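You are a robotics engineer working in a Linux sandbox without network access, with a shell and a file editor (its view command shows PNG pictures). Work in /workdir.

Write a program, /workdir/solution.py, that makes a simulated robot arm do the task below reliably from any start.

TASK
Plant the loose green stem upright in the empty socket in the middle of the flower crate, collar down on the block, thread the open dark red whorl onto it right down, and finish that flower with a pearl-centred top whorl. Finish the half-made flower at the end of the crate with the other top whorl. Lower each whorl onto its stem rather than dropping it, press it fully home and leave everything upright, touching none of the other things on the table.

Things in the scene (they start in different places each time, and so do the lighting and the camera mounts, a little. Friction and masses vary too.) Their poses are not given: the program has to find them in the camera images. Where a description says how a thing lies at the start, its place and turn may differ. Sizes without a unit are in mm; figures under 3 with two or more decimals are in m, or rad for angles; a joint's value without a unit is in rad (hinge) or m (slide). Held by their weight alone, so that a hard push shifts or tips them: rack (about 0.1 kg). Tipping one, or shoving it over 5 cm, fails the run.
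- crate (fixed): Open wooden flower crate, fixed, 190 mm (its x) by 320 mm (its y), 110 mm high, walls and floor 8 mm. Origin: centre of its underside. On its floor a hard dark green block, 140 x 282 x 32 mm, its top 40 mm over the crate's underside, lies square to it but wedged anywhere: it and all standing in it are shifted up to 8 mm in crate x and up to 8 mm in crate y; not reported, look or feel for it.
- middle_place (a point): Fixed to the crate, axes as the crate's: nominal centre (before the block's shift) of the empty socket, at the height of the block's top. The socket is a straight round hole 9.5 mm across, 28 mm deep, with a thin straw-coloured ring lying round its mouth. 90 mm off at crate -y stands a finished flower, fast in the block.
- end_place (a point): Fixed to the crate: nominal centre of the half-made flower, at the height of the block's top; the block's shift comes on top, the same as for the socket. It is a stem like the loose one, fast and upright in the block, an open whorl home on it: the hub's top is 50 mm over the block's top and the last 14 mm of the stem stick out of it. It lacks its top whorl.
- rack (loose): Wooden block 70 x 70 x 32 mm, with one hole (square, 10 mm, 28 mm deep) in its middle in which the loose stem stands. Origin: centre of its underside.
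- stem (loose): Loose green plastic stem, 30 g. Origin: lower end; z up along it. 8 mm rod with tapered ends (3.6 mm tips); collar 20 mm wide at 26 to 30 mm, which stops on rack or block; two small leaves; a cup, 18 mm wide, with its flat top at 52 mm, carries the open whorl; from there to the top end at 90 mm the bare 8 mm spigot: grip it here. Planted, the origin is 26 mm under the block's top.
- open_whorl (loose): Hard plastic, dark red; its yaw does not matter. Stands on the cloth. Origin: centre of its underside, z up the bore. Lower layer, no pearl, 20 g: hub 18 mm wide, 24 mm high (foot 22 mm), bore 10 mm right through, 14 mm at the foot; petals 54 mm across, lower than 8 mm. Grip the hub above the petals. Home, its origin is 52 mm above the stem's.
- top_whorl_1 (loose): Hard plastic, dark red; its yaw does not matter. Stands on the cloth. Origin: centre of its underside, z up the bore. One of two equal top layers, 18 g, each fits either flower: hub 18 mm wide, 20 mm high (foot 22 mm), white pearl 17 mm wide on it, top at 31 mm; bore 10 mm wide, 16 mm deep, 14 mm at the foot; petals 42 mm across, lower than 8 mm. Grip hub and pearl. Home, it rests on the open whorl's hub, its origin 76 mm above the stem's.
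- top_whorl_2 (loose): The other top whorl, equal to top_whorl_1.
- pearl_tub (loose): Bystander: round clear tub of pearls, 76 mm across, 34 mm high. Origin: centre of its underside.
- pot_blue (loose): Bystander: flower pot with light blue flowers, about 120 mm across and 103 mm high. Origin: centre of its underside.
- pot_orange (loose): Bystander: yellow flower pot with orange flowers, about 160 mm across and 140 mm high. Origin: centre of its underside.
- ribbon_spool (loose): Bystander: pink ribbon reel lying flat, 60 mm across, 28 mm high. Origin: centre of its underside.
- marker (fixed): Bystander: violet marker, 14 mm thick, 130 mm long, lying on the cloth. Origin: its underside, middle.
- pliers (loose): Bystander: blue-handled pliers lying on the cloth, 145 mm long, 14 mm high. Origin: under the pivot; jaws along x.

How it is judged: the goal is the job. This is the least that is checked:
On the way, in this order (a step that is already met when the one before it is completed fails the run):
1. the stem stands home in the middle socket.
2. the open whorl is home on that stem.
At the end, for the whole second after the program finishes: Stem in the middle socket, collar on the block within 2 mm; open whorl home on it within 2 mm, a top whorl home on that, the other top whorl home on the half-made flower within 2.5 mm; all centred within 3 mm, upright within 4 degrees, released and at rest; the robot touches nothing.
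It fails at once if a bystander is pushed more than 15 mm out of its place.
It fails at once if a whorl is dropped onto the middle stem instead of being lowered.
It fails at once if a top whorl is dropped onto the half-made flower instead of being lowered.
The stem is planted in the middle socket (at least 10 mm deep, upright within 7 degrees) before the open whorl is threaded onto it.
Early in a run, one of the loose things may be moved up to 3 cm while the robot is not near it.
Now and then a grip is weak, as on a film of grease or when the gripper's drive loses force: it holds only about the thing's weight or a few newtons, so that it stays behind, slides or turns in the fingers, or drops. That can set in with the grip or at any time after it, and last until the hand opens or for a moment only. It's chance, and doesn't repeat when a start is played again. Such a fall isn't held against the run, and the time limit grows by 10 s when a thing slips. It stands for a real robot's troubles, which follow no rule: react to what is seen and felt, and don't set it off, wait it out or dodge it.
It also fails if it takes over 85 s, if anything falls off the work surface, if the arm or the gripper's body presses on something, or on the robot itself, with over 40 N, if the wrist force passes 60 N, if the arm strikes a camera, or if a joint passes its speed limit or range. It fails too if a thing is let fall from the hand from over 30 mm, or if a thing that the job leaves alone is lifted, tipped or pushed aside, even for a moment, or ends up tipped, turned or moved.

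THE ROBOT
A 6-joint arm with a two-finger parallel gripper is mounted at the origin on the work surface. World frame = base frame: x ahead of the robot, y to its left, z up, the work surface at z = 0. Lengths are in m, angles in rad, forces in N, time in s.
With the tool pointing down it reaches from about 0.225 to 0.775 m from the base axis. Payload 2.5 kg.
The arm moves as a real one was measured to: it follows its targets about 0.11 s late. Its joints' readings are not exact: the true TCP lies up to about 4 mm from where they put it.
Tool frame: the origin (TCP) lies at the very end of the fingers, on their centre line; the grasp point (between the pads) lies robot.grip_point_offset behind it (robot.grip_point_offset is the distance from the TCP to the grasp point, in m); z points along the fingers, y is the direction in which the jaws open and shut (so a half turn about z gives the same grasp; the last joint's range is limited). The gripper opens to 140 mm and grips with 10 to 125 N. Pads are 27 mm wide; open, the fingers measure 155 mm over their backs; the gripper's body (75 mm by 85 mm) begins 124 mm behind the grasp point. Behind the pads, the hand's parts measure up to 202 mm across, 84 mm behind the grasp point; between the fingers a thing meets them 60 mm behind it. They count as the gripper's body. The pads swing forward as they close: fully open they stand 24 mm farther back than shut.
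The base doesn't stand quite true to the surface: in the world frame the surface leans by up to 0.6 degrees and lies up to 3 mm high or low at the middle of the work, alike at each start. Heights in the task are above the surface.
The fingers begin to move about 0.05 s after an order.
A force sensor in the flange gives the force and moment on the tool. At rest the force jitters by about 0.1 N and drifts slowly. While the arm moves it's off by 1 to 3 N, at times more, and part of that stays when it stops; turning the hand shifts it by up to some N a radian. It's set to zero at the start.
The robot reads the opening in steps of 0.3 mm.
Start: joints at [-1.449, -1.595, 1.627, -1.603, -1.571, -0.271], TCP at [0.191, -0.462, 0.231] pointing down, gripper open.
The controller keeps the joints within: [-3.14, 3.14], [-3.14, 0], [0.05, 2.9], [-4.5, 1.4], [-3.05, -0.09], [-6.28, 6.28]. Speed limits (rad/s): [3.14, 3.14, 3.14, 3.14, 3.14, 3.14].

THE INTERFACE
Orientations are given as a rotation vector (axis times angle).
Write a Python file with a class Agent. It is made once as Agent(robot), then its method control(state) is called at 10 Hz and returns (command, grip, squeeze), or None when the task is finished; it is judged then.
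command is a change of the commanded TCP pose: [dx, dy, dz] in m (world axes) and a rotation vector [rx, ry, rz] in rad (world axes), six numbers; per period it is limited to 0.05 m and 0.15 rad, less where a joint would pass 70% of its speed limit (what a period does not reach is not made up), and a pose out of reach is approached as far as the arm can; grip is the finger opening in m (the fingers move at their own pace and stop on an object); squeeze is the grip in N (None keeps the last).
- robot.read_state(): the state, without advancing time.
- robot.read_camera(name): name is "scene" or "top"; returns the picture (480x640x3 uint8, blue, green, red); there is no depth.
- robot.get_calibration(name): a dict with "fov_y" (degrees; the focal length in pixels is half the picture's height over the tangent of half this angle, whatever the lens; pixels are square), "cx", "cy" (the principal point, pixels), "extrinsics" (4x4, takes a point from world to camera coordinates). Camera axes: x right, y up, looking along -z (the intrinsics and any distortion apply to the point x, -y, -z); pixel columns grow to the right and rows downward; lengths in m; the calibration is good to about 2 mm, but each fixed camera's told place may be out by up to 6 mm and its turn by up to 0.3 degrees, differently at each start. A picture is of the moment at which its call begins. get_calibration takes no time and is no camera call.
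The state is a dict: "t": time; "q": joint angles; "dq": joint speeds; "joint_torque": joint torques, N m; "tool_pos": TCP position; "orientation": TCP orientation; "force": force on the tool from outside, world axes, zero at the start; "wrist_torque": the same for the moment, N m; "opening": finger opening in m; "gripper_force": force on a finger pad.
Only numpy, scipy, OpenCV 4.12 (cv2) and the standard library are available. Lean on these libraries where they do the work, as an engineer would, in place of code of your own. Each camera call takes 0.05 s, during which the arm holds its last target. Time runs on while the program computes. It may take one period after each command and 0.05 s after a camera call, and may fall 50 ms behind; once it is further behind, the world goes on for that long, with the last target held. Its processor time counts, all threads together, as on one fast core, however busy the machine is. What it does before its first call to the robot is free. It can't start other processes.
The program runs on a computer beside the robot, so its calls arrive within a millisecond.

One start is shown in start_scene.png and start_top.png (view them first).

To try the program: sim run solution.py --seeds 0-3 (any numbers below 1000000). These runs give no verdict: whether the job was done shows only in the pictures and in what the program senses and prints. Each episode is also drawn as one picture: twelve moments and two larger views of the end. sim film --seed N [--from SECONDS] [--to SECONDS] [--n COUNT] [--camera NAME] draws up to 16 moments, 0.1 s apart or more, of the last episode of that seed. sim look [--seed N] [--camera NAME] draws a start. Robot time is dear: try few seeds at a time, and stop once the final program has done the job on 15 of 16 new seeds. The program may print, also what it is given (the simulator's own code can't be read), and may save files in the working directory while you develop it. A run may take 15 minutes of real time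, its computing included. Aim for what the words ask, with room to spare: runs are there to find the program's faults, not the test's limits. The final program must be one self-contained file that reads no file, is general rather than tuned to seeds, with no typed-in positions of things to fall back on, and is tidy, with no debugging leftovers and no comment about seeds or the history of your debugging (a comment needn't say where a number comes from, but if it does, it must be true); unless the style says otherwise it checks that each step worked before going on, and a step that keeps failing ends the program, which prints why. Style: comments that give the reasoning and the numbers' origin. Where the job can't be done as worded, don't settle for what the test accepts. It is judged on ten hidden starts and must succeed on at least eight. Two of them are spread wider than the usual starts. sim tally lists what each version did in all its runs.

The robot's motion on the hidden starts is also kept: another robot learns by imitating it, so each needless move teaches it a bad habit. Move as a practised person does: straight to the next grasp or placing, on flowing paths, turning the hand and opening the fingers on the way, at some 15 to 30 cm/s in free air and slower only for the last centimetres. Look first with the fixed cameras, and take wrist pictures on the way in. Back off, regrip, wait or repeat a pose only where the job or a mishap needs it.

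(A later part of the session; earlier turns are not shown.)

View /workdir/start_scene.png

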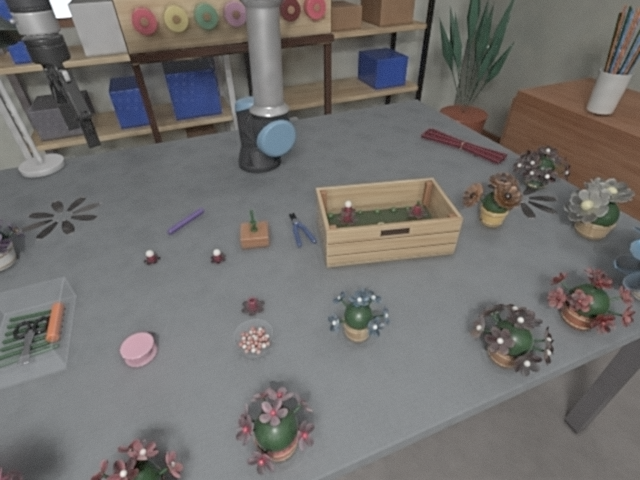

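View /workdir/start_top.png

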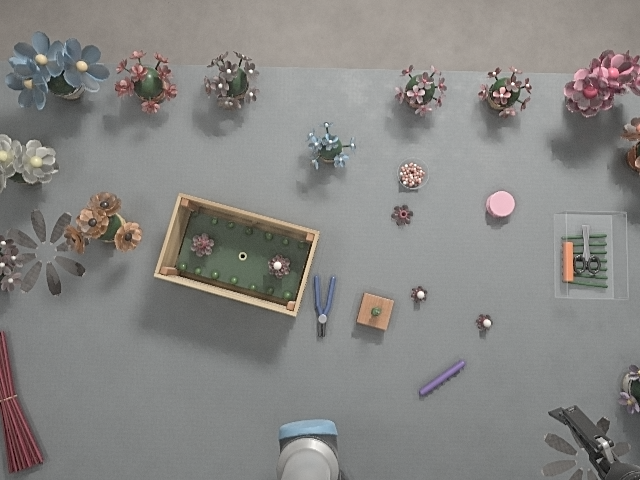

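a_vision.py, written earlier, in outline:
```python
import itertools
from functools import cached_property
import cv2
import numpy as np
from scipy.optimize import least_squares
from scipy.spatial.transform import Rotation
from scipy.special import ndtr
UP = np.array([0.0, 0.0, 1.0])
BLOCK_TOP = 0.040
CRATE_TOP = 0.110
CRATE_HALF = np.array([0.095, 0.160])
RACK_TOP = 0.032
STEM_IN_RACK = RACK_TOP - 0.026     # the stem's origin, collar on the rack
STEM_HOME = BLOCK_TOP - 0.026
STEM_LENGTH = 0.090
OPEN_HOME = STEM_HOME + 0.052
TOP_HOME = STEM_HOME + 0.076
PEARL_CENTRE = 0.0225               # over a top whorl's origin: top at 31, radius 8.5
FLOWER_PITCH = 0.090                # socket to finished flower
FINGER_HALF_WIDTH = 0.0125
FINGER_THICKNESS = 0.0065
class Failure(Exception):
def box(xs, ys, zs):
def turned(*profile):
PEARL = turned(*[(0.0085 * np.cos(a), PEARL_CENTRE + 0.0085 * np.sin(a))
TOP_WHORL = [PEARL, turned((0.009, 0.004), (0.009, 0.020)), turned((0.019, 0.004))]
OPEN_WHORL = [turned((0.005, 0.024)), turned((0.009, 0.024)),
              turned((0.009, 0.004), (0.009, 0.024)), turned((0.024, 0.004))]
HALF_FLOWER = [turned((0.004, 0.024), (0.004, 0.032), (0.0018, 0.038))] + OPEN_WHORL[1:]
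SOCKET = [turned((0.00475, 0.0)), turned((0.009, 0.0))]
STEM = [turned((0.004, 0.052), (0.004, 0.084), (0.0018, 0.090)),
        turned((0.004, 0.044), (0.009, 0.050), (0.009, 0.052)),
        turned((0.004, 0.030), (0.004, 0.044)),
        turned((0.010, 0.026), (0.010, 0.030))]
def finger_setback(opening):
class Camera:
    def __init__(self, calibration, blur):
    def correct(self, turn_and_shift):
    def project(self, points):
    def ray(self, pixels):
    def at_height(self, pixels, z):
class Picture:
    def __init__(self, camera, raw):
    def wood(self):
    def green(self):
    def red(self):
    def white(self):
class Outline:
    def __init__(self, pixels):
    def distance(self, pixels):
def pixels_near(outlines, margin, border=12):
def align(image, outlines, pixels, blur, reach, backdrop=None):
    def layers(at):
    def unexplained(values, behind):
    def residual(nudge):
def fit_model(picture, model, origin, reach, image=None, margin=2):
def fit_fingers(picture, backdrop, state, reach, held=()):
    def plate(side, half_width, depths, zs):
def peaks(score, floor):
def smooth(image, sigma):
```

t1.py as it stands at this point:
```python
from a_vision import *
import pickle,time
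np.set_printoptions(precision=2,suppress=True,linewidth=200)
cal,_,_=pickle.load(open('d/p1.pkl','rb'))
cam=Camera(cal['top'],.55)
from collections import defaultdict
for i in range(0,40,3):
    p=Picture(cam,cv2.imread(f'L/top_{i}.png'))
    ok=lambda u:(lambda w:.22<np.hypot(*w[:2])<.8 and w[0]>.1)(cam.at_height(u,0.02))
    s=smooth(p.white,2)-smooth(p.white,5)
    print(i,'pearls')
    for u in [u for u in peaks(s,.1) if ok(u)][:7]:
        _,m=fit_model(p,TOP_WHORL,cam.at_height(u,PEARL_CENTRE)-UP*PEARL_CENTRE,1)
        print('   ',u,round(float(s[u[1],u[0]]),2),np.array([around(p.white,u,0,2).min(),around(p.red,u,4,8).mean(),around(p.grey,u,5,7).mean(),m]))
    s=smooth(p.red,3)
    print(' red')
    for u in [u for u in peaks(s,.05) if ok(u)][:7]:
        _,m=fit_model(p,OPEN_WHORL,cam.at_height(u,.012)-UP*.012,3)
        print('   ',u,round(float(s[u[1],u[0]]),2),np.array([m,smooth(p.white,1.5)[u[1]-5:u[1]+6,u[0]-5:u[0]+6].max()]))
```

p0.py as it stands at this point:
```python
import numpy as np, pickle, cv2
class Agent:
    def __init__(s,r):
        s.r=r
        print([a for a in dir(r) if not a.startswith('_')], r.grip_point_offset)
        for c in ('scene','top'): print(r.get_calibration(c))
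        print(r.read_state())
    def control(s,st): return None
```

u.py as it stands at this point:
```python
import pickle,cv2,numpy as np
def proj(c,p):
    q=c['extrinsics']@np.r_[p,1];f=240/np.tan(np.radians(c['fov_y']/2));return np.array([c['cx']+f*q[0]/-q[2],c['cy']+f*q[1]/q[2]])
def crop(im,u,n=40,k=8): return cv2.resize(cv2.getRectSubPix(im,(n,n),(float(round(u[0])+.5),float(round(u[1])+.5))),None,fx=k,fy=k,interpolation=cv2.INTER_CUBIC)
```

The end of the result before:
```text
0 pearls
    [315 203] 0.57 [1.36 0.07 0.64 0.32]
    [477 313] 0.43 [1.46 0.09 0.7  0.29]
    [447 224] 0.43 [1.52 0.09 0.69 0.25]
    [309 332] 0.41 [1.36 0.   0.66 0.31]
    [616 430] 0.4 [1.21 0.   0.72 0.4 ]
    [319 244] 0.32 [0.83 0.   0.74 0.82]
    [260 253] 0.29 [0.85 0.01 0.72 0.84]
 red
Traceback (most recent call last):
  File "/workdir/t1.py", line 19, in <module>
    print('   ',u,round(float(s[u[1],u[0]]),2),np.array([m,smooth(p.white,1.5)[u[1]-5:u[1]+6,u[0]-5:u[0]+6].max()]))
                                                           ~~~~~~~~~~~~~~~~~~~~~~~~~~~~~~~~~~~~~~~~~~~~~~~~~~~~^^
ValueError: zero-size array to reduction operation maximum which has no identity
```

```bash
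cd /workdir; cat > t1.py <<'E'
from a_vision import *
import pickle,time
np.set_printoptions(precision=2,suppress=True,linewidth=220)
cal,_,_=pickle.load(open('d/p1.pkl','rb'))
cam=Camera(cal['top'],.55)
for i in range(0,40):
    p=Picture(cam,cv2.imread(f'L/top_{i}.png'))
    ok=lambda u:(lambda w:.22<np.hypot(*w[:2])<.8 and w[0]>.15 and abs(w[1])<.5)(cam.at_height(u,0.02))
    s=smooth(p.white,2)-smooth(p.white,5)
    r=[]
    for u in [u for u in peaks(s,.2) if ok(u)]:
        r.append([around(p.red,u,4,8).mean(),s[u[1],u[0]],around(p.white,u,0,2).min()])
    r=np.array(sorted(r,reverse=True)[:5]);print(i,r.T[0],r.T[1],r.T[2],end=' | ')
    s2=smooth(p.red,3);r=[]
    for u in [u for u in peaks(s2,.04) if ok(u)][:4]:
        _,m=fit_model(p,OPEN_WHORL,cam.at_height(u,.012)-UP*.012,3)
        r.append([s2[u[1],u[0]],m,around(s,u,0,6).max()])
    print(*np.array(r).T)
E
python3 t1.py
```

```text
0 [0.09 0.09 0.07 0.02 0.02] [0.43 0.43 0.57 0.28 0.27] [1.52 1.46 1.36 0.77 0.8 ] | [0.38 0.26 0.15 0.14] [0.68 0.8  0.33 0.33] [0.03 0.13 0.43 0.43]
1 [0.09 0.07 0.06 0.06 0.01] [0.22 0.34 0.59 0.38 0.23] [1.44 1.17 1.46 1.32 1.08] | [0.33 0.25 0.14 0.14] [0.49 0.82 1.   0.54] [-0.04  0.1   0.22  0.27]
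2 [0.13 0.11 0.11 0.06 0.01] [0.48 0.46 0.61 0.2  0.31] [1.43 1.38 1.38 1.32 1.11] | [0.38 0.24 0.24 0.2 ] [0.55 1.   0.27 0.3 ] [-0.01  0.16  0.48  0.42]
3 [0.13 0.12 0.1  0.   0.  ] [0.58 0.42 0.4  0.26 0.28] [1.26 1.31 1.25 0.73 0.67] | [0.43 0.31 0.21 0.15] [0.53 0.79 0.34 0.3 ] [-0.01  0.15  0.39  0.57]
4 [0.1  0.09 0.05 0.   0.  ] [0.44 0.39 0.57 0.26 0.23] [1.35 1.19 1.44 0.68 0.87] | [0.39 0.23 0.14 0.12] [0.6  0.79 0.44 1.  ] [0.01 0.16 0.39 0.17]
5 [0.08 0.08 0.07 0.06 0.01] [0.43 0.21 0.38 0.63 0.24] [1.26 1.34 1.23 1.44 0.63] | [0.42 0.27 0.15 0.13] [0.47 0.82 1.   1.  ] [-0.04  0.1   0.2   0.43]
6 [0.08 0.06 0.02 0.   0.  ] [0.38 0.4  0.55 0.29 0.23] [1.35 1.42 1.36 1.   0.86] | [0.31 0.24 0.14 0.1 ] [0.68 0.74 0.26 1.  ] [-0.    0.09  0.38  0.4 ]
7 [0.12 0.1  0.1  0.02 0.01] [0.41 0.55 0.39 0.25 0.23] [1.37 1.34 1.36 0.72 0.69] | [0.35 0.31 0.22 0.12] [0.59 0.8  0.26 1.  ] [0.01 0.15 0.41 0.39]
8 [0.09 0.07 0.04 0.   0.  ] [0.44 0.41 0.6  0.25 0.3 ] [1.42 1.31 1.4  0.92 0.96] | [0.42 0.23 0.16 0.11] [0.51 1.   0.3  0.41] [-0.03  0.13  0.4   0.41]
9 [0.14 0.11 0.09 0.01 0.  ] [0.41 0.56 0.39 0.25 0.27] [1.38 1.28 1.28 0.78 0.65] | [0.42 0.33 0.25 0.16] [0.49 0.8  0.35 1.  ] [-0.07  0.09  0.41  0.45]
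10 [0.09 0.08 0.03 0.   0.  ] [0.43 0.44 0.59 0.24 0.3 ] [1.49 1.46 1.49 0.99 0.55] | [0.39 0.18 0.15 0.11] [0.51 0.78 0.32 1.  ] [0.01 0.1  0.43 0.43]
11 [0.11 0.1  0.09 0.01 0.01] [0.53 0.42 0.4  0.22 0.24] [1.33 1.4  1.35 1.05 0.99] | [0.38 0.29 0.21 0.16] [0.52 0.76 0.37 1.  ] [-0.05  0.16  0.34  0.42]
12 [0.09 0.08 0.07 0.05 0.01] [0.39 0.21 0.59 0.35 0.21] [1.22 1.38 1.53 1.39 0.85] | [0.34 0.28 0.16 0.14] [0.56 0.8  1.   0.45] [-0.03  0.11  0.2   0.39]
13 [0.07 0.06 0.04 0.  ] [0.36 0.51 0.35 0.28] [1.26 1.34 1.34 1.13] | [0.3  0.24 0.11 0.09] [0.38 0.8  0.36 1.  ] [-0.05  0.08  0.33  0.51]
14 [0.08 0.07 0.07 0.06 0.01] [0.48 0.47 0.21 0.61 0.26] [1.5  1.38 1.36 1.4  0.97] | [0.32 0.28 0.14 0.13] [0.48 0.83 0.3  1.  ] [-0.01  0.07  0.46  0.2 ]
15 [0.06 0.05 0.04 0.   0.  ] [0.56 0.37 0.39 0.29 0.28] [1.43 1.4  1.42 1.19 1.04] | [0.27 0.2  0.12 0.12] [0.43 0.82 0.68 0.33] [-0.03  0.06  0.19  0.35]
16 [0.12 0.1  0.09 0.01 0.  ] [0.55 0.38 0.38 0.28 0.27] [1.44 1.28 1.35 0.98 1.09] | [0.38 0.28 0.19 0.16] [0.49 1.   1.   0.44] [-0.02  0.08  0.36  0.38]
17 [0.1  0.09 0.   0.   0.  ] [0.42 0.54 0.21 0.3  0.23] [1.44 1.44 0.86 1.17 0.94] | [0.33 0.22 0.16 0.08] [0.57 0.76 0.23 1.  ] [-0.02  0.12  0.42  0.14]
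18 [0.08 0.05 0.04 0.   0.  ] [0.42 0.39 0.6  0.26 0.27] [1.43 1.25 1.5  0.88 0.94] | [0.35 0.22 0.14 0.12] [0.56 1.   0.34 1.  ] [-0.03  0.14  0.42  0.2 ]
19 [0.13 0.08 0.08 0.   0.  ] [0.41 0.56 0.38 0.26 0.27] [1.26 1.28 1.31 0.77 0.83] | [0.42 0.22 0.22 0.13] [0.58 1.   0.33 0.4 ] [-0.03  0.08  0.37  0.37]
20 [0.09 0.07 0.06 0.   0.  ] [0.63 0.4  0.4  0.28 0.33] [1.43 1.38 1.46 0.68 0.85] | [0.35 0.27 0.12 0.11] [0.62 0.8  0.3  1.  ] [-0.01  0.14  0.39  0.46]
21 [0.14 0.09 0.07 0.   0.  ] [0.42 0.43 0.58 0.2  0.27] [1.29 1.31 1.37 0.95 1.03] | [0.42 0.27 0.23 0.14] [0.41 0.3  0.75 0.35] [-0.06  0.42  0.07  0.43]
22 [0.13 0.09 0.   0.   0.  ] [0.44 0.55 0.29 0.28 0.32] [1.48 1.47 0.78 0.72 0.96] | [0.42 0.32 0.2  0.09] [0.62 0.8  0.29 1.  ] [-0.02  0.13  0.44  0.54]
23 [0.11 0.1  0.07 0.   0.  ] [0.44 0.43 0.57 0.31 0.29] [1.4  1.33 1.42 0.78 0.69] | [0.4  0.24 0.17 0.15] [0.51 0.79 0.29 0.34] [-0.03  0.07  0.44  0.43]
24 [0.11 0.07 0.07 0.01 0.  ] [0.41 0.6  0.38 0.24 0.25] [1.29 1.36 1.3  0.83 0.55] | [0.35 0.2  0.2  0.11] [0.58 0.36 0.76 0.28] [-0.01  0.4   0.13  0.38]
25 [0.06 0.06 0.04 0.   0.  ] [0.5  0.34 0.33 0.24 0.24] [1.39 1.29 1.33 0.59 0.73] | [0.26 0.25 0.12 0.11] [0.81 0.47 1.   1.  ] [ 0.08 -0.02  0.16  0.49]
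26 [0.07 0.06 0.04 0.   0.  ] [0.42 0.43 0.55 0.22 0.28] [1.43 1.45 1.45 0.88 0.76] | [0.35 0.23 0.13 0.11] [0.49 0.81 0.3  1.  ] [-0.01  0.1   0.42  0.17]
27 [0.11 0.08 0.06 0.   0.  ] [0.4  0.4  0.59 0.32 0.28] [1.38 1.29 1.42 1.05 1.05] | [0.37 0.26 0.2  0.13] [0.69 0.81 0.37 0.38] [-0.01  0.14  0.4   0.4 ]
28 [0.11 0.08 0.07 0.   0.  ] [0.46 0.44 0.57 0.35 0.35] [1.46 1.39 1.38 1.18 1.19] | [0.41 0.34 0.18 0.12] [0.71 0.8  0.29 1.  ] [0.02 0.12 0.43 0.51]
29 [0.11 0.08 0.01 0.01 0.01] [0.42 0.52 0.23 0.25 0.24] [1.41 1.44 0.99 1.02 1.01] | [0.37 0.22 0.21 0.1 ] [0.59 1.   0.26 1.  ] [-0.02  0.14  0.42  0.52]
30 [0.11 0.09 0.08 0.07 0.  ] [0.4  0.2  0.39 0.56 0.24] [1.33 1.34 1.37 1.4  0.7 ] | [0.41 0.21 0.19 0.16] [0.48 0.78 0.45 1.  ] [-0.03  0.09  0.36  0.39]
31 [0.12 0.11 0.07 0.03 0.01] [0.39 0.39 0.59 0.25 0.25] [1.19 1.33 1.41 0.66 0.56] | [0.38 0.29 0.22 0.18] [0.49 0.79 0.37 0.39] [-0.03  0.1   0.35  0.39]
32 [0.11 0.11 0.09 0.01 0.  ] [0.41 0.41 0.55 0.23 0.23] [1.31 1.38 1.31 0.91 0.93] | [0.33 0.29 0.23 0.18] [0.45 0.78 1.   0.28] [-0.03  0.09  0.4   0.41]
33 [0.1 0.1 0.1 0.  0. ] [0.43 0.43 0.57 0.28 0.28] [1.36 1.45 1.39 0.53 0.96] | [0.39 0.23 0.18 0.15] [0.52 0.8  0.25 0.29] [-0.02  0.11  0.41  0.43]
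34 [0.1  0.06 0.06 0.   0.  ] [0.39 0.39 0.56 0.3  0.24] [1.28 1.42 1.45 0.66 0.8 ] | [0.28 0.18 0.13 0.09] [0.58 0.8  1.   0.36] [-0.02  0.11  0.39  0.38]
35 [0.08 0.07 0.07 0.   0.  ] [0.4  0.42 0.55 0.25 0.25] [1.29 1.43 1.44 1.12 0.72] | [0.25 0.14 0.13 0.1 ] [0.79 1.   1.   1.  ] [0.09 0.42 0.36 0.48]
36 [0.1  0.1  0.08 0.   0.  ] [0.6  0.43 0.41 0.27 0.24] [1.37 1.4  1.35 0.72 0.86] | [0.35 0.26 0.17 0.16] [0.46 0.73 1.   0.32] [-0.06  0.15  0.34  0.43]
37 [0.12 0.12 0.07 0.01 0.  ] [0.47 0.48 0.61 0.34 0.33] [1.45 1.49 1.57 0.86 0.84] | [0.4  0.29 0.21 0.18] [0.74 0.85 0.25 0.22] [0.02 0.14 0.44 0.48]
38 [0.07 0.07 0.04 0.   0.  ] [0.36 0.35 0.54 0.22 0.24] [1.26 1.33 1.44 0.89 1.02] | [0.3  0.22 0.14 0.14] [0.48 0.79 0.39 1.  ] [-0.    0.12  0.35  0.18]
39 [0.11 0.11 0.11 0.01 0.  ] [0.64 0.48 0.45 0.21 0.21] [1.43 1.51 1.33 0.77 0.91] | [0.45 0.3  0.18 0.15] [0.45 0.82 0.31 0.32] [-0.04  0.14  0.45  0.48]
```

```bash
cd /workdir; cat > t2.py <<'E'
from a_vision import *
import pickle,time
np.set_printoptions(precision=2,suppress=True,linewidth=220)
cal,_,_=pickle.load(open('d/p1.pkl','rb'))
cam=Camera(cal['top'],.55)
R=[];T=[]
for i in range(0,40):
    p=Picture(cam,cv2.imread(f'L/top_{i}.png'))
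    n,lab,st,cen=cv2.connectedComponentsWithStats((smooth(p.green,1)>.05).astype('u1'))
    k=1+np.argmax(st[1:,4]);(c,_,_)=cv2.minAreaRect(np.argwhere(lab==k)[:,::-1].astype('f4'))
    u,m0=fit_model(p,SOCKET,cam.at_height(np.array(c),.04),10);S=cam.at_height(u,.04)
    s=smooth(p.white,2)-smooth(p.white,5)
    u=[u for u in peaks(s,.25) if abs(np.linalg.norm((cam.at_height(u,.1125)-S)[:2])-.09)<.012][0]
    u,m1=fit_model(p,[PEARL],cam.at_height(u,.1125)-UP*PEARL_CENTRE,1);F=cam.at_height(u,.09)
    ax=(S-F)[:2];L=np.linalg.norm(ax);ax/=L;M=np.array([[ax[1],-ax[0]],ax])*90/L
    E=np.r_[S[:2]+ax*.09,.066];row=[L*1e3,m0,m1]
    for mod,im in((HALF_FLOWER,None),([turned((.025,.004))],p.green),(HALF_FLOWER[:3],p.red),([OPEN_WHORL[2],OPEN_WHORL[3]],np.dstack([p.red,p.green*2]))):
        u,m=fit_model(p,mod,E,5,im);row+=[*(M@(cam.at_height(u,.066)-S)[:2]),m]
    s2=smooth(p.red,3)
    ok=lambda u:(lambda w:.22<np.hypot(*w[:2])<.8 and w[0]>.15 and w[1]<.5 and np.linalg.norm(w-S)>.15)(cam.at_height(u,0.02))
    u=[u for u in peaks(s2,.15) if ok(u)][0];W=cam.at_height(u,.01)-UP*.01
    u,m=fit_model(p,OPEN_WHORL,W,3);W=cam.at_height(u,0)
    for mod,im,mg in((OPEN_WHORL[:3],None,.5),(OPEN_WHORL[2:],p.red,3),(OPEN_WHORL[:2],None,0.3)):
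        u,m=fit_model(p,mod,W,2,im,mg);row+=[*((cam.at_height(u,0)-W)[:2]*1e3),m]
    sc=np.minimum(smooth(p.green,1.5),smooth(p.wood,8))
    u=peaks(np.where(cv2.dilate((lab==k).astype('u1'),np.ones((25,25)))>0,0,sc).astype('f4'),.03);u=[v for v in u if ok(v)]
    G=cam.at_height(u[0],.05)-UP*(.05-STEM_IN_RACK)
    best=None
    for a in np.radians(np.arange(0,90,6)):
        mod=[box((-.035,.035),(-.035,.035),(-.006,.026))@Rotation.from_rotvec([0,0,a]).as_matrix().T]
        v,m=fit_model(p,STEM+mod,G,3,p.wood,3)
        if best is None or m<best[1]:best=(v,m)
    K=cam.at_height(best[0],STEM_IN_RACK);row+=[best[1]]
    for im in(None,p.green,p.wood,(p.g-p.r)/p.level):
        v,m=fit_model(p,STEM,G,2,im,3);row+=[*((cam.at_height(v,STEM_IN_RACK)-K)[:2]*1e3),m]
    R.append(row)
R=np.array(R)
for a,b in((0,3),(3,15),(15,24),(24,37)):print(np.median(R,0)[a:b],R.std(0)[a:b],np.abs(R-np.median(R,0)).max(0)[a:b],sep='\n',end='\n\n')
E
python3 t2.py
```

```text
[88.53  0.06  0.14]
[1.45 0.01 0.03]
[3.72 0.03 0.05]

[ 0.16 89.31  0.78 -0.29 89.76  0.41 -3.02 82.79  0.41 -1.12 88.63  0.3 ]
[2.8  4.59 0.09 1.55 1.49 0.06 3.47 4.61 0.12 1.68 1.75 0.03]
[ 5.35 14.55  0.22  3.42  3.22  0.19  6.81 11.25  0.59  3.99  3.9   0.07]

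[ 0.39 -0.03  0.29 -0.49  1.89  0.23  0.4  -0.07  0.2 ]
[1.44 0.27 0.08 1.53 0.8  0.07 1.41 0.27 0.06]
[6.56 1.43 0.23 5.23 2.07 0.22 6.4  1.45 0.16]

[ 0.14 -2.51  0.9   0.44  0.22  2.18  0.09  0.11  2.79  0.07  0.22  2.18  0.09]
[0.11 2.19 2.01 0.12 0.81 1.72 0.07 1.   1.95 0.07 0.81 1.72 0.07]
[0.67 6.69 6.02 0.56 2.58 5.99 0.44 3.26 5.98 0.45 2.58 5.99 0.44]
```

```bash
cd /workdir; mkdir -p S; cat > p0.py <<'E'
import numpy as np, pickle, time
class Agent:
    def __init__(s,r):
        pickle.dump({c:(r.get_calibration(c),r.read_state(),r.read_camera(c)) for c in('top','scene')},open('S/%d.pkl'%(time.time()*1000),'wb'))
    def control(s,st): return None
E
sim run p0.py --seeds 12-35 >/dev/null; ls S | wc -l
sed -i "s/^for i in range(0,40):/import glob\nfor f in sorted(glob.glob('S\/*')):/; s/    p=Picture(cam,cv2.imread.*/    d=pickle.load(open(f,'rb'));cam=Camera(d['top'][0],.55);p=Picture(cam,d['top'][2])/" t2.py
cat >> t2.py <<'E'
E
sed -i "s/^    R.append(row)/    R.append(row);t=crop(d['top'][2],cam.project(K+UP*.03),44,6);c0=np.round(cam.project(K+UP*.03))+.5\n    for z in(.026,.052,.09):cv2.circle(t,tuple(((cam.project(K+UP*z)-c0+22)*6).astype(int)),2,(0,0,255),-1)\n    T.append(t)/; 1a from u import crop" t2.py; echo "cv2.imwrite('m.png',np.vstack([np.hstack(T[i:i+6]) for i in range(0,24,6)]));print(R[:,24:31])" >> t2.py; python3 t2.py
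```

View /workdir/m.png

```text
24
[89.9   0.06  0.13]
[0.46 0.01 0.03]
[0.82 0.03 0.05]

[ 1.79 89.2   0.79  0.63 89.7   0.42 -1.53 81.38  0.41  0.39 88.89  0.3 ]
[2.28 4.05 0.08 0.49 0.42 0.07 2.83 4.16 0.09 0.89 1.31 0.02]
[ 4.03 11.45  0.21  1.24  1.15  0.17  7.69  9.9   0.16  1.58  4.21  0.08]

[ 0.41 -0.05  0.27 -0.62  1.82  0.2   0.35 -0.07  0.16]
[0.2  0.22 0.12 1.46 0.71 0.07 0.17 0.16 0.13]
[0.55 0.94 0.51 5.48 1.8  0.2  0.4  0.3  0.63]

[ 0.12 -1.92  0.75  0.45  0.42  1.65  0.09  0.45  2.03  0.07  0.42  1.65  0.09]
[0.19 2.25 3.58 0.11 0.88 3.84 0.2  0.95 4.07 0.13 0.88 3.84 0.2 ]
[ 0.7   7.71 14.94  0.31  3.25 17.5   0.91  2.77 18.11  0.47  3.25 17.5   0.91]

[[  0.1   -3.5   -0.28   0.53   0.43   0.37   0.06]
 [  0.1   -6.62   2.08   0.44   0.36   0.27   0.06]
 [  0.12  -1.73   2.01   0.39   1.07   3.02   0.09]
 [  0.1   -1.9    0.51   0.41  -0.31   0.52   0.11]
 [  0.17  -1.85   1.01   0.33   1.65   1.72   0.11]
 [  0.12  -1.86   0.58   0.35   0.04   2.04   0.08]
 [  0.16  -2.52   1.25   0.51   0.33   3.34   0.09]
 [  0.11  -4.02   0.93   0.5    0.46   2.12   0.08]
 [  0.12  -1.58  -0.25   0.43   0.76   0.62   0.08]
 [  0.14  -5.15   1.18   0.47  -0.85   2.6    0.1 ]
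 [  0.11   0.13  -1.24   0.42   0.42   0.73   0.07]
 [  0.82  -0.26 -14.18   0.58   3.67 -15.85   0.56]
 [  0.12  -3.65  -0.5    0.32  -0.53   2.34   0.08]
 [  0.16  -2.48   1.44   0.29  -0.     5.41   0.12]
 [  0.1   -5.06   3.13   0.46   0.3    0.66   0.06]
 [  0.13   0.19  -0.39   0.53   0.73   2.47   0.08]
 [  0.12  -1.18  -1.75   0.52   0.52   0.76   0.06]
 [  0.12  -0.36   6.08   0.48   1.36   1.67   0.1 ]
 [  0.14  -1.94   1.91   0.33   1.11   1.42   0.09]
 [  0.11  -2.31  -0.73   0.41   0.08   0.56   0.09]
 [  0.15  -1.45   5.21   0.52   1.15   3.11   0.1 ]
 [  0.14  -3.65   3.65   0.63   0.9    1.63   0.08]
 [  0.15  -0.28   0.1    0.4   -0.26   2.95   0.08]
 [  0.81  -9.63   0.03   0.76   0.06  -3.55   1.  ]]
```

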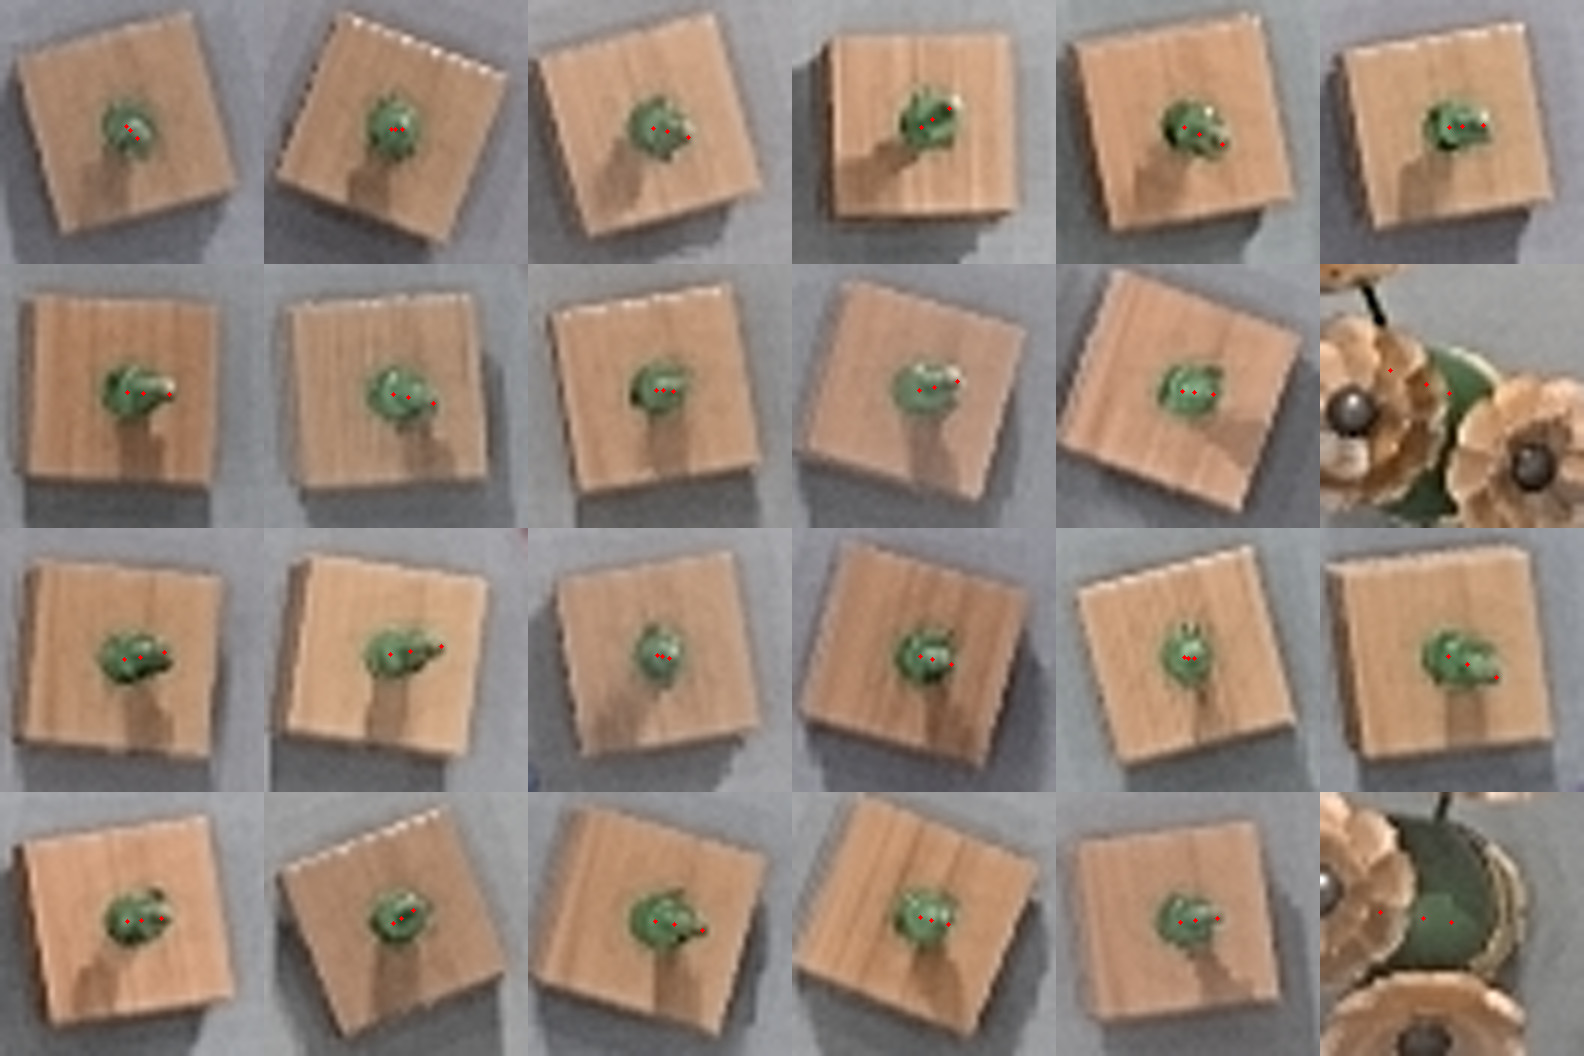

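```bash
cd /workdir; cat > t3.py <<'E'
from a_vision import *
import pickle,time,glob
np.set_printoptions(precision=2,suppress=True,linewidth=220)
for f in ['d/p1.pkl']+sorted(glob.glob('d/p2*')):
    cal,log,tr=pickle.load(open(f,'rb'))
    C={'top':Camera(cal['top'],.55),'scene':Camera(cal['scene'],.9)}
    B={c:Picture(C[c],log[0][c][1]) for c in C}
    obs=[]
    for c in C:
        for d in log:
            st,im=d[c]
            if np.linalg.norm(st['tool_pos']-log[0][c][0]['tool_pos'])<.09: continue
            t=time.time();r=fit_fingers(Picture(C[c],im),B[c],st,7)
            if r: obs.append((c,st,*r,time.time()-t))
    p=B['top'];s=smooth(p.white,2)-smooth(p.white,5);L=[]
    for u in peaks(s,.3):
        w=C['top'].at_height(u,.02)
        if around(p.red,u,4,8).mean()>.03 and .2<w[0]<.72 and abs(w[1])<.5:
            h=TOP_HOME if s[u[1],u[0]]>.52 else 0
            u,m=fit_model(p,[PEARL],C['top'].at_height(u,h+PEARL_CENTRE)-UP*PEARL_CENTRE,1)
            v,m2=fit_model(B['scene'],[PEARL],C['top'].at_height(u,h),8,B['scene'].white)
            L.append((u,v,h));print(u,v,h,m,m2)
    def res(x,show=False):
        C['top'].correct(x[:6]);C['scene'].correct(x[6:12]);r=[x/np.r_[[.004]*3,[.004]*3,[.004]*3,[.004]*3,.003,.004,.004,.003]]
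        for c,st,u,cov,m,t in obs:
            z=Rotation.from_rotvec(st['orientation']).as_matrix()[:,2]
            e=C[c].project(st['tool_pos']+z*x[15])-u;r.append(np.linalg.solve(np.linalg.cholesky(4*cov+.2**2*np.eye(2)),e))
            if show:print(c,st['tool_pos'],z,e,np.sqrt(np.diag(cov)),round(m,2),round(t,3))
        for u,v,h in L:
            w=C['top'].at_height(u,h);w=C['top'].at_height(u,h+x[12]+x[13]*(w[0]-.5)+x[14]*w[1]);e=C['scene'].project(w)-v;r.append(e/.25)
            if show:print('L',e)
        return np.concatenate(r)
    s=least_squares(res,np.zeros(16),loss='soft_l1',x_scale=.003);res(s.x,True);print(s.x*1e3)
E
python3 t3.py
```

```text
[315.32 204.63] [330.48 242.48] 0.09 0.1788756374721806 0.14345557002508122
[473.77 312.72] [157.06 243.22] 0 0.14083360150408117 0.0488863720280535
[445.1  225.47] [192.07 295.26] 0 0.10576470199846964 0.029136510757090887
top [ 0.28 -0.37  0.18] [ 0. -0. -1.] [-0.02 -0.01] [0.08 0.05] 0.13 0.04
top [ 0.32 -0.34  0.17] [ 0.  0. -1.] [-0.03 -0.24] [0.1  0.05] 0.18 0.037
top [ 0.45 -0.15  0.13] [-0.    0.42 -0.91] [0.4  0.16] [0.1  0.03] 0.19 0.034
top [ 0.45 -0.15  0.13] [ 0.42 -0.   -0.91] [-0.13 -0.03] [0.06 0.14] 0.26 0.023
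top [0.58 0.15 0.16] [ 0.42 -0.   -0.91] [0.13 0.41] [0.05 0.12] 0.27 0.025
top [0.58 0.15 0.16] [-0.42 -0.   -0.91] [-0.11 -0.14] [0.06 0.12] 0.22 0.036
scene [ 0.25 -0.4   0.2 ] [ 0.  0. -1.] [-0.13  0.11] [0.03 0.04] 0.03 0.039
scene [ 0.29 -0.36  0.18] [ 0.  0. -1.] [-0.15  0.1 ] [0.03 0.04] 0.03 0.043
scene [ 0.32 -0.33  0.17] [ 0.  0. -1.] [-0.04  0.04] [0.03 0.04] 0.03 0.04
scene [ 0.34 -0.31  0.15] [-0.  0. -1.] [ 0.03 -0.07] [0.03 0.04] 0.02 0.038
scene [ 0.35 -0.3   0.15] [-0.  0. -1.] [0.05 0.01] [0.03 0.04] 0.02 0.038
scene [ 0.45 -0.15  0.13] [-0.  0. -1.] [ 0.04 -0.06] [0.03 0.04] 0.02 0.035
scene [ 0.45 -0.15  0.13] [ 0.   -0.42 -0.91] [-0.03  0.25] [0.03 0.03] 0.02 0.043
scene [ 0.45 -0.15  0.13] [-0.    0.42 -0.91] [-0.07 -0.33] [0.04 0.03] 0.03 0.044
scene [ 0.45 -0.15  0.13] [-0.  0. -1.] [ 0.13 -0.35] [0.03 0.07] 0.07 0.043
scene [ 0.45 -0.15  0.13] [ 0.42 -0.   -0.91] [ 1.36 -0.84] [0.06 0.16] 0.29 0.032
scene [ 0.45 -0.15  0.13] [-0.42  0.   -0.91] [-0.01 -0.35] [0.03 0.07] 0.1 0.023
scene [0.58 0.15 0.16] [ 0.42  0.   -0.91] [-0.1   0.03] [0.03 0.08] 0.1 0.026
scene [0.58 0.15 0.16] [-0.42 -0.   -0.91] [-0.68  0.02] [0.03 0.06] 0.06 0.027
scene [0.58 0.15 0.16] [-0.  0. -1.] [-0.56  0.12] [0.03 0.05] 0.06 0.031
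scene [0.58 0.15 0.16] [-0. -0. -1.] [0.2  0.18] [0.03 0.03] 0.02 0.03
scene [0.58 0.15 0.16] [-0.   -0.42 -0.91] [0.16 0.19] [0.03 0.03] 0.04 0.04
scene [0.58 0.15 0.16] [ 0.    0.42 -0.91] [ 0.27 -0.11] [0.03 0.03] 0.02 0.026
scene [ 0.5  -0.3   0.13] [-0.  0. -1.] [0.07 0.01] [0.04 0.07] 0.04 0.024
scene [ 0.5  -0.3   0.13] [ 0.  0. -1.] [-0.14  0.04] [0.03 0.06] 0.08 0.029
scene [ 0.5  -0.3   0.13] [-0.  0. -1.] [ 0.06 -0.07] [0.03 0.07] 0.08 0.032
L [-0.16 -0.07]
L [-0.05  0.19]
L [ 0.1  -0.03]
[-0.33  2.27  5.34 -2.61 -1.69 -5.83 -4.78 -0.82  2.85  1.76  5.09 -9.36  0.82 -3.46 -6.27 -1.01]
[315.32 204.63] [330.48 242.48] 0.09 0.1788756374721806 0.14345557002508122
[473.77 312.72] [157.06 243.22] 0 0.14083360150408117 0.0488863720280535
[445.1  225.47] [192.07 295.26] 0 0.10576470199846964 0.029136510757090887
top [ 0.49 -0.28  0.17] [ 0.24 -0.   -0.97] [0.07 1.  ] [0.13 0.19] 0.24 0.019
top [ 0.53 -0.23  0.15] [ 0.35 -0.   -0.94] [-0.01 -0.09] [0.04 0.08] 0.07 0.031
top [ 0.55 -0.2   0.14] [ 0.41  0.   -0.91] [-0.01 -0.05] [0.04 0.07] 0.11 0.027
top [ 0.55 -0.19  0.14] [ 0.42 -0.   -0.91] [-0.01 -0.11] [0.04 0.08] 0.13 0.026
top [ 0.55 -0.14  0.14] [ 0.42 -0.   -0.91] [-0.17 -0.3 ] [0.05 0.12] 0.2 0.021
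top [ 0.55 -0.08  0.14] [ 0.42 -0.   -0.91] [-0.15 -0.1 ] [0.05 0.12] 0.27 0.025
top [0.55 0.   0.15] [ 0.42 -0.   -0.91] [0.3  1.83] [0.05 0.1 ] 0.13 0.024
scene [ 0.28 -0.43  0.18] [ 0.  0. -1.] [-0.11  0.12] [0.03 0.04] 0.05 0.029
scene [ 0.33 -0.41  0.15] [ 0.  0. -1.] [0.09 0.02] [0.03 0.05] 0.06 0.031
scene [ 0.38 -0.4   0.12] [ 0.  0. -1.] [0.3  0.01] [0.03 0.06] 0.08 0.027
scene [ 0.41 -0.38  0.1 ] [-0.  0. -1.] [0.02 0.31] [0.04 0.08] 0.11 0.036
scene [ 0.42 -0.38  0.01] [-0.  0. -1.] [-0.01 -0.16] [0.04 0.08] 0.12 0.03
scene [ 0.43 -0.37  0.2 ] [ 0.03 -0.   -1.  ] [-0.34 -0.04] [0.04 0.08] 0.1 0.034
scene [ 0.46 -0.33  0.18] [ 0.13 -0.   -0.99] [-0.34 -0.23] [0.03 0.08] 0.1 0.04
scene [ 0.5  -0.27  0.16] [ 0.26 -0.   -0.97] [-0.   -0.32] [0.03 0.08] 0.08 0.03
scene [ 0.53 -0.23  0.15] [ 0.37 -0.   -0.93] [0.19 0.12] [0.05 0.15] 0.21 0.037
scene [ 0.55 -0.2   0.14] [ 0.42  0.   -0.91] [-0.07 -0.36] [0.06 0.18] 0.27 0.038
scene [ 0.55 -0.18  0.14] [ 0.42 -0.   -0.91] [ 0.92 -0.44] [0.05 0.13] 0.23 0.033
scene [ 0.55 -0.14  0.14] [ 0.42  0.   -0.91] [-0.61  0.  ] [0.04 0.14] 0.15 0.029
scene [ 0.55 -0.06  0.14] [ 0.42  0.   -0.91] [2.45 0.44] [0.04 0.11] 0.17 0.035
scene [0.55 0.01 0.15] [ 0.42  0.   -0.91] [-0.17  0.11] [0.04 0.09] 0.11 0.049
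scene [0.55 0.08 0.15] [ 0.42  0.   -0.91] [-0.03  0.1 ] [0.03 0.08] 0.09 0.04
scene [0.55 0.13 0.15] [ 0.42  0.   -0.91] [0.05 0.26] [0.03 0.07] 0.09 0.047
scene [0.33 0.3  0.01] [-0. -0. -1.] [-0.13 -0.06] [0.04 0.08] 0.08 0.031
L [0.08 0.  ]
L [0.05 0.08]
L [-0.   -0.02]
[-1.29  2.85  2.19 -1.91 -0.22 -3.99 -2.41 -3.98  3.59 -2.06  4.44 -5.    5.03 -0.68 -1.61 -3.85]
[342.4  282.16] [287.85 201.62] 0.09 0.13137574141028027 0.20180298110139447
[496.72 331.27] [137.87 238.75] 0 0.11501878702243362 0.04250324137509502
[500.49 261.5 ] [132.41 284.1 ] 0 0.14187258200278638 0.0640919000127077
top [ 0.49 -0.28  0.17] [ 0.24 -0.   -0.97] [-0.12  0.58] [0.05 0.09] 0.06 0.026
top [ 0.53 -0.23  0.15] [ 0.35 -0.   -0.94] [-0.04 -0.56] [0.05 0.12] 0.12 0.034
top [ 0.55 -0.2   0.14] [ 0.41  0.   -0.91] [ 0.09 -0.13] [0.05 0.11] 0.13 0.03
top [ 0.55 -0.19  0.14] [ 0.42 -0.   -0.91] [ 0.05 -0.23] [0.04 0.09] 0.09 0.047
top [ 0.55 -0.14  0.14] [ 0.42 -0.   -0.91] [-0.02 -0.02] [0.04 0.1 ] 0.09 0.025
top [0.55 0.   0.15] [ 0.42 -0.   -0.91] [ 0.14 -0.04] [0.06 0.09] 0.3 0.034
top [0.55 0.07 0.15] [ 0.42 -0.   -0.91] [-0.35  1.61] [0.07 0.11] 0.24 0.029
scene [ 0.28 -0.43  0.18] [ 0.  0. -1.] [-0.09 -0.  ] [0.03 0.03] 0.04 0.037
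scene [ 0.33 -0.41  0.15] [ 0.  0. -1.] [0.25 0.07] [0.02 0.04] 0.04 0.049
scene [ 0.38 -0.4   0.12] [ 0.  0. -1.] [0.29 0.13] [0.03 0.06] 0.06 0.053
scene [ 0.41 -0.38  0.1 ] [-0.  0. -1.] [0.01 0.07] [0.03 0.07] 0.08 0.046
scene [ 0.42 -0.38  0.01] [-0.  0. -1.] [-0.26 -0.25] [0.05 0.09] 0.12 0.048
scene [ 0.43 -0.37  0.2 ] [ 0.03 -0.   -1.  ] [-0.23 -0.23] [0.03 0.07] 0.08 0.041
scene [ 0.46 -0.33  0.18] [ 0.13 -0.   -0.99] [-0.08 -0.11] [0.04 0.08] 0.09 0.06
scene [ 0.5  -0.27  0.16] [ 0.26 -0.   -0.97] [0.19 0.12] [0.05 0.1 ] 0.13 0.031
scene [ 0.55 -0.14  0.14] [ 0.42  0.   -0.91] [-0.04  0.24] [0.05 0.13] 0.11 0.036
scene [ 0.55 -0.06  0.14] [ 0.42  0.   -0.91] [ 0.02 -0.08] [0.05 0.19] 0.16 0.05
scene [0.55 0.01 0.15] [ 0.42  0.   -0.91] [-0.04 -0.13] [0.03 0.08] 0.07 0.041
scene [0.55 0.08 0.15] [ 0.42  0.   -0.91] [-0.03 -0.06] [0.03 0.07] 0.06 0.052
scene [0.55 0.13 0.15] [ 0.42  0.   -0.91] [0.07 0.02] [0.04 0.08] 0.1 0.046
scene [0.33 0.3  0.01] [-0. -0. -1.] [-0.14  0.33] [0.07 0.13] 0.22 0.034
L [ 0.21 -0.02]
L [-0.13 -0.13]
L [0.08 0.17]
[ 0.5   2.85  2.1  -4.27 -0.03 -1.14 -6.35 -1.08  2.57 -0.03  1.99  0.98  1.75  1.63 -2.12 -1.84]
```

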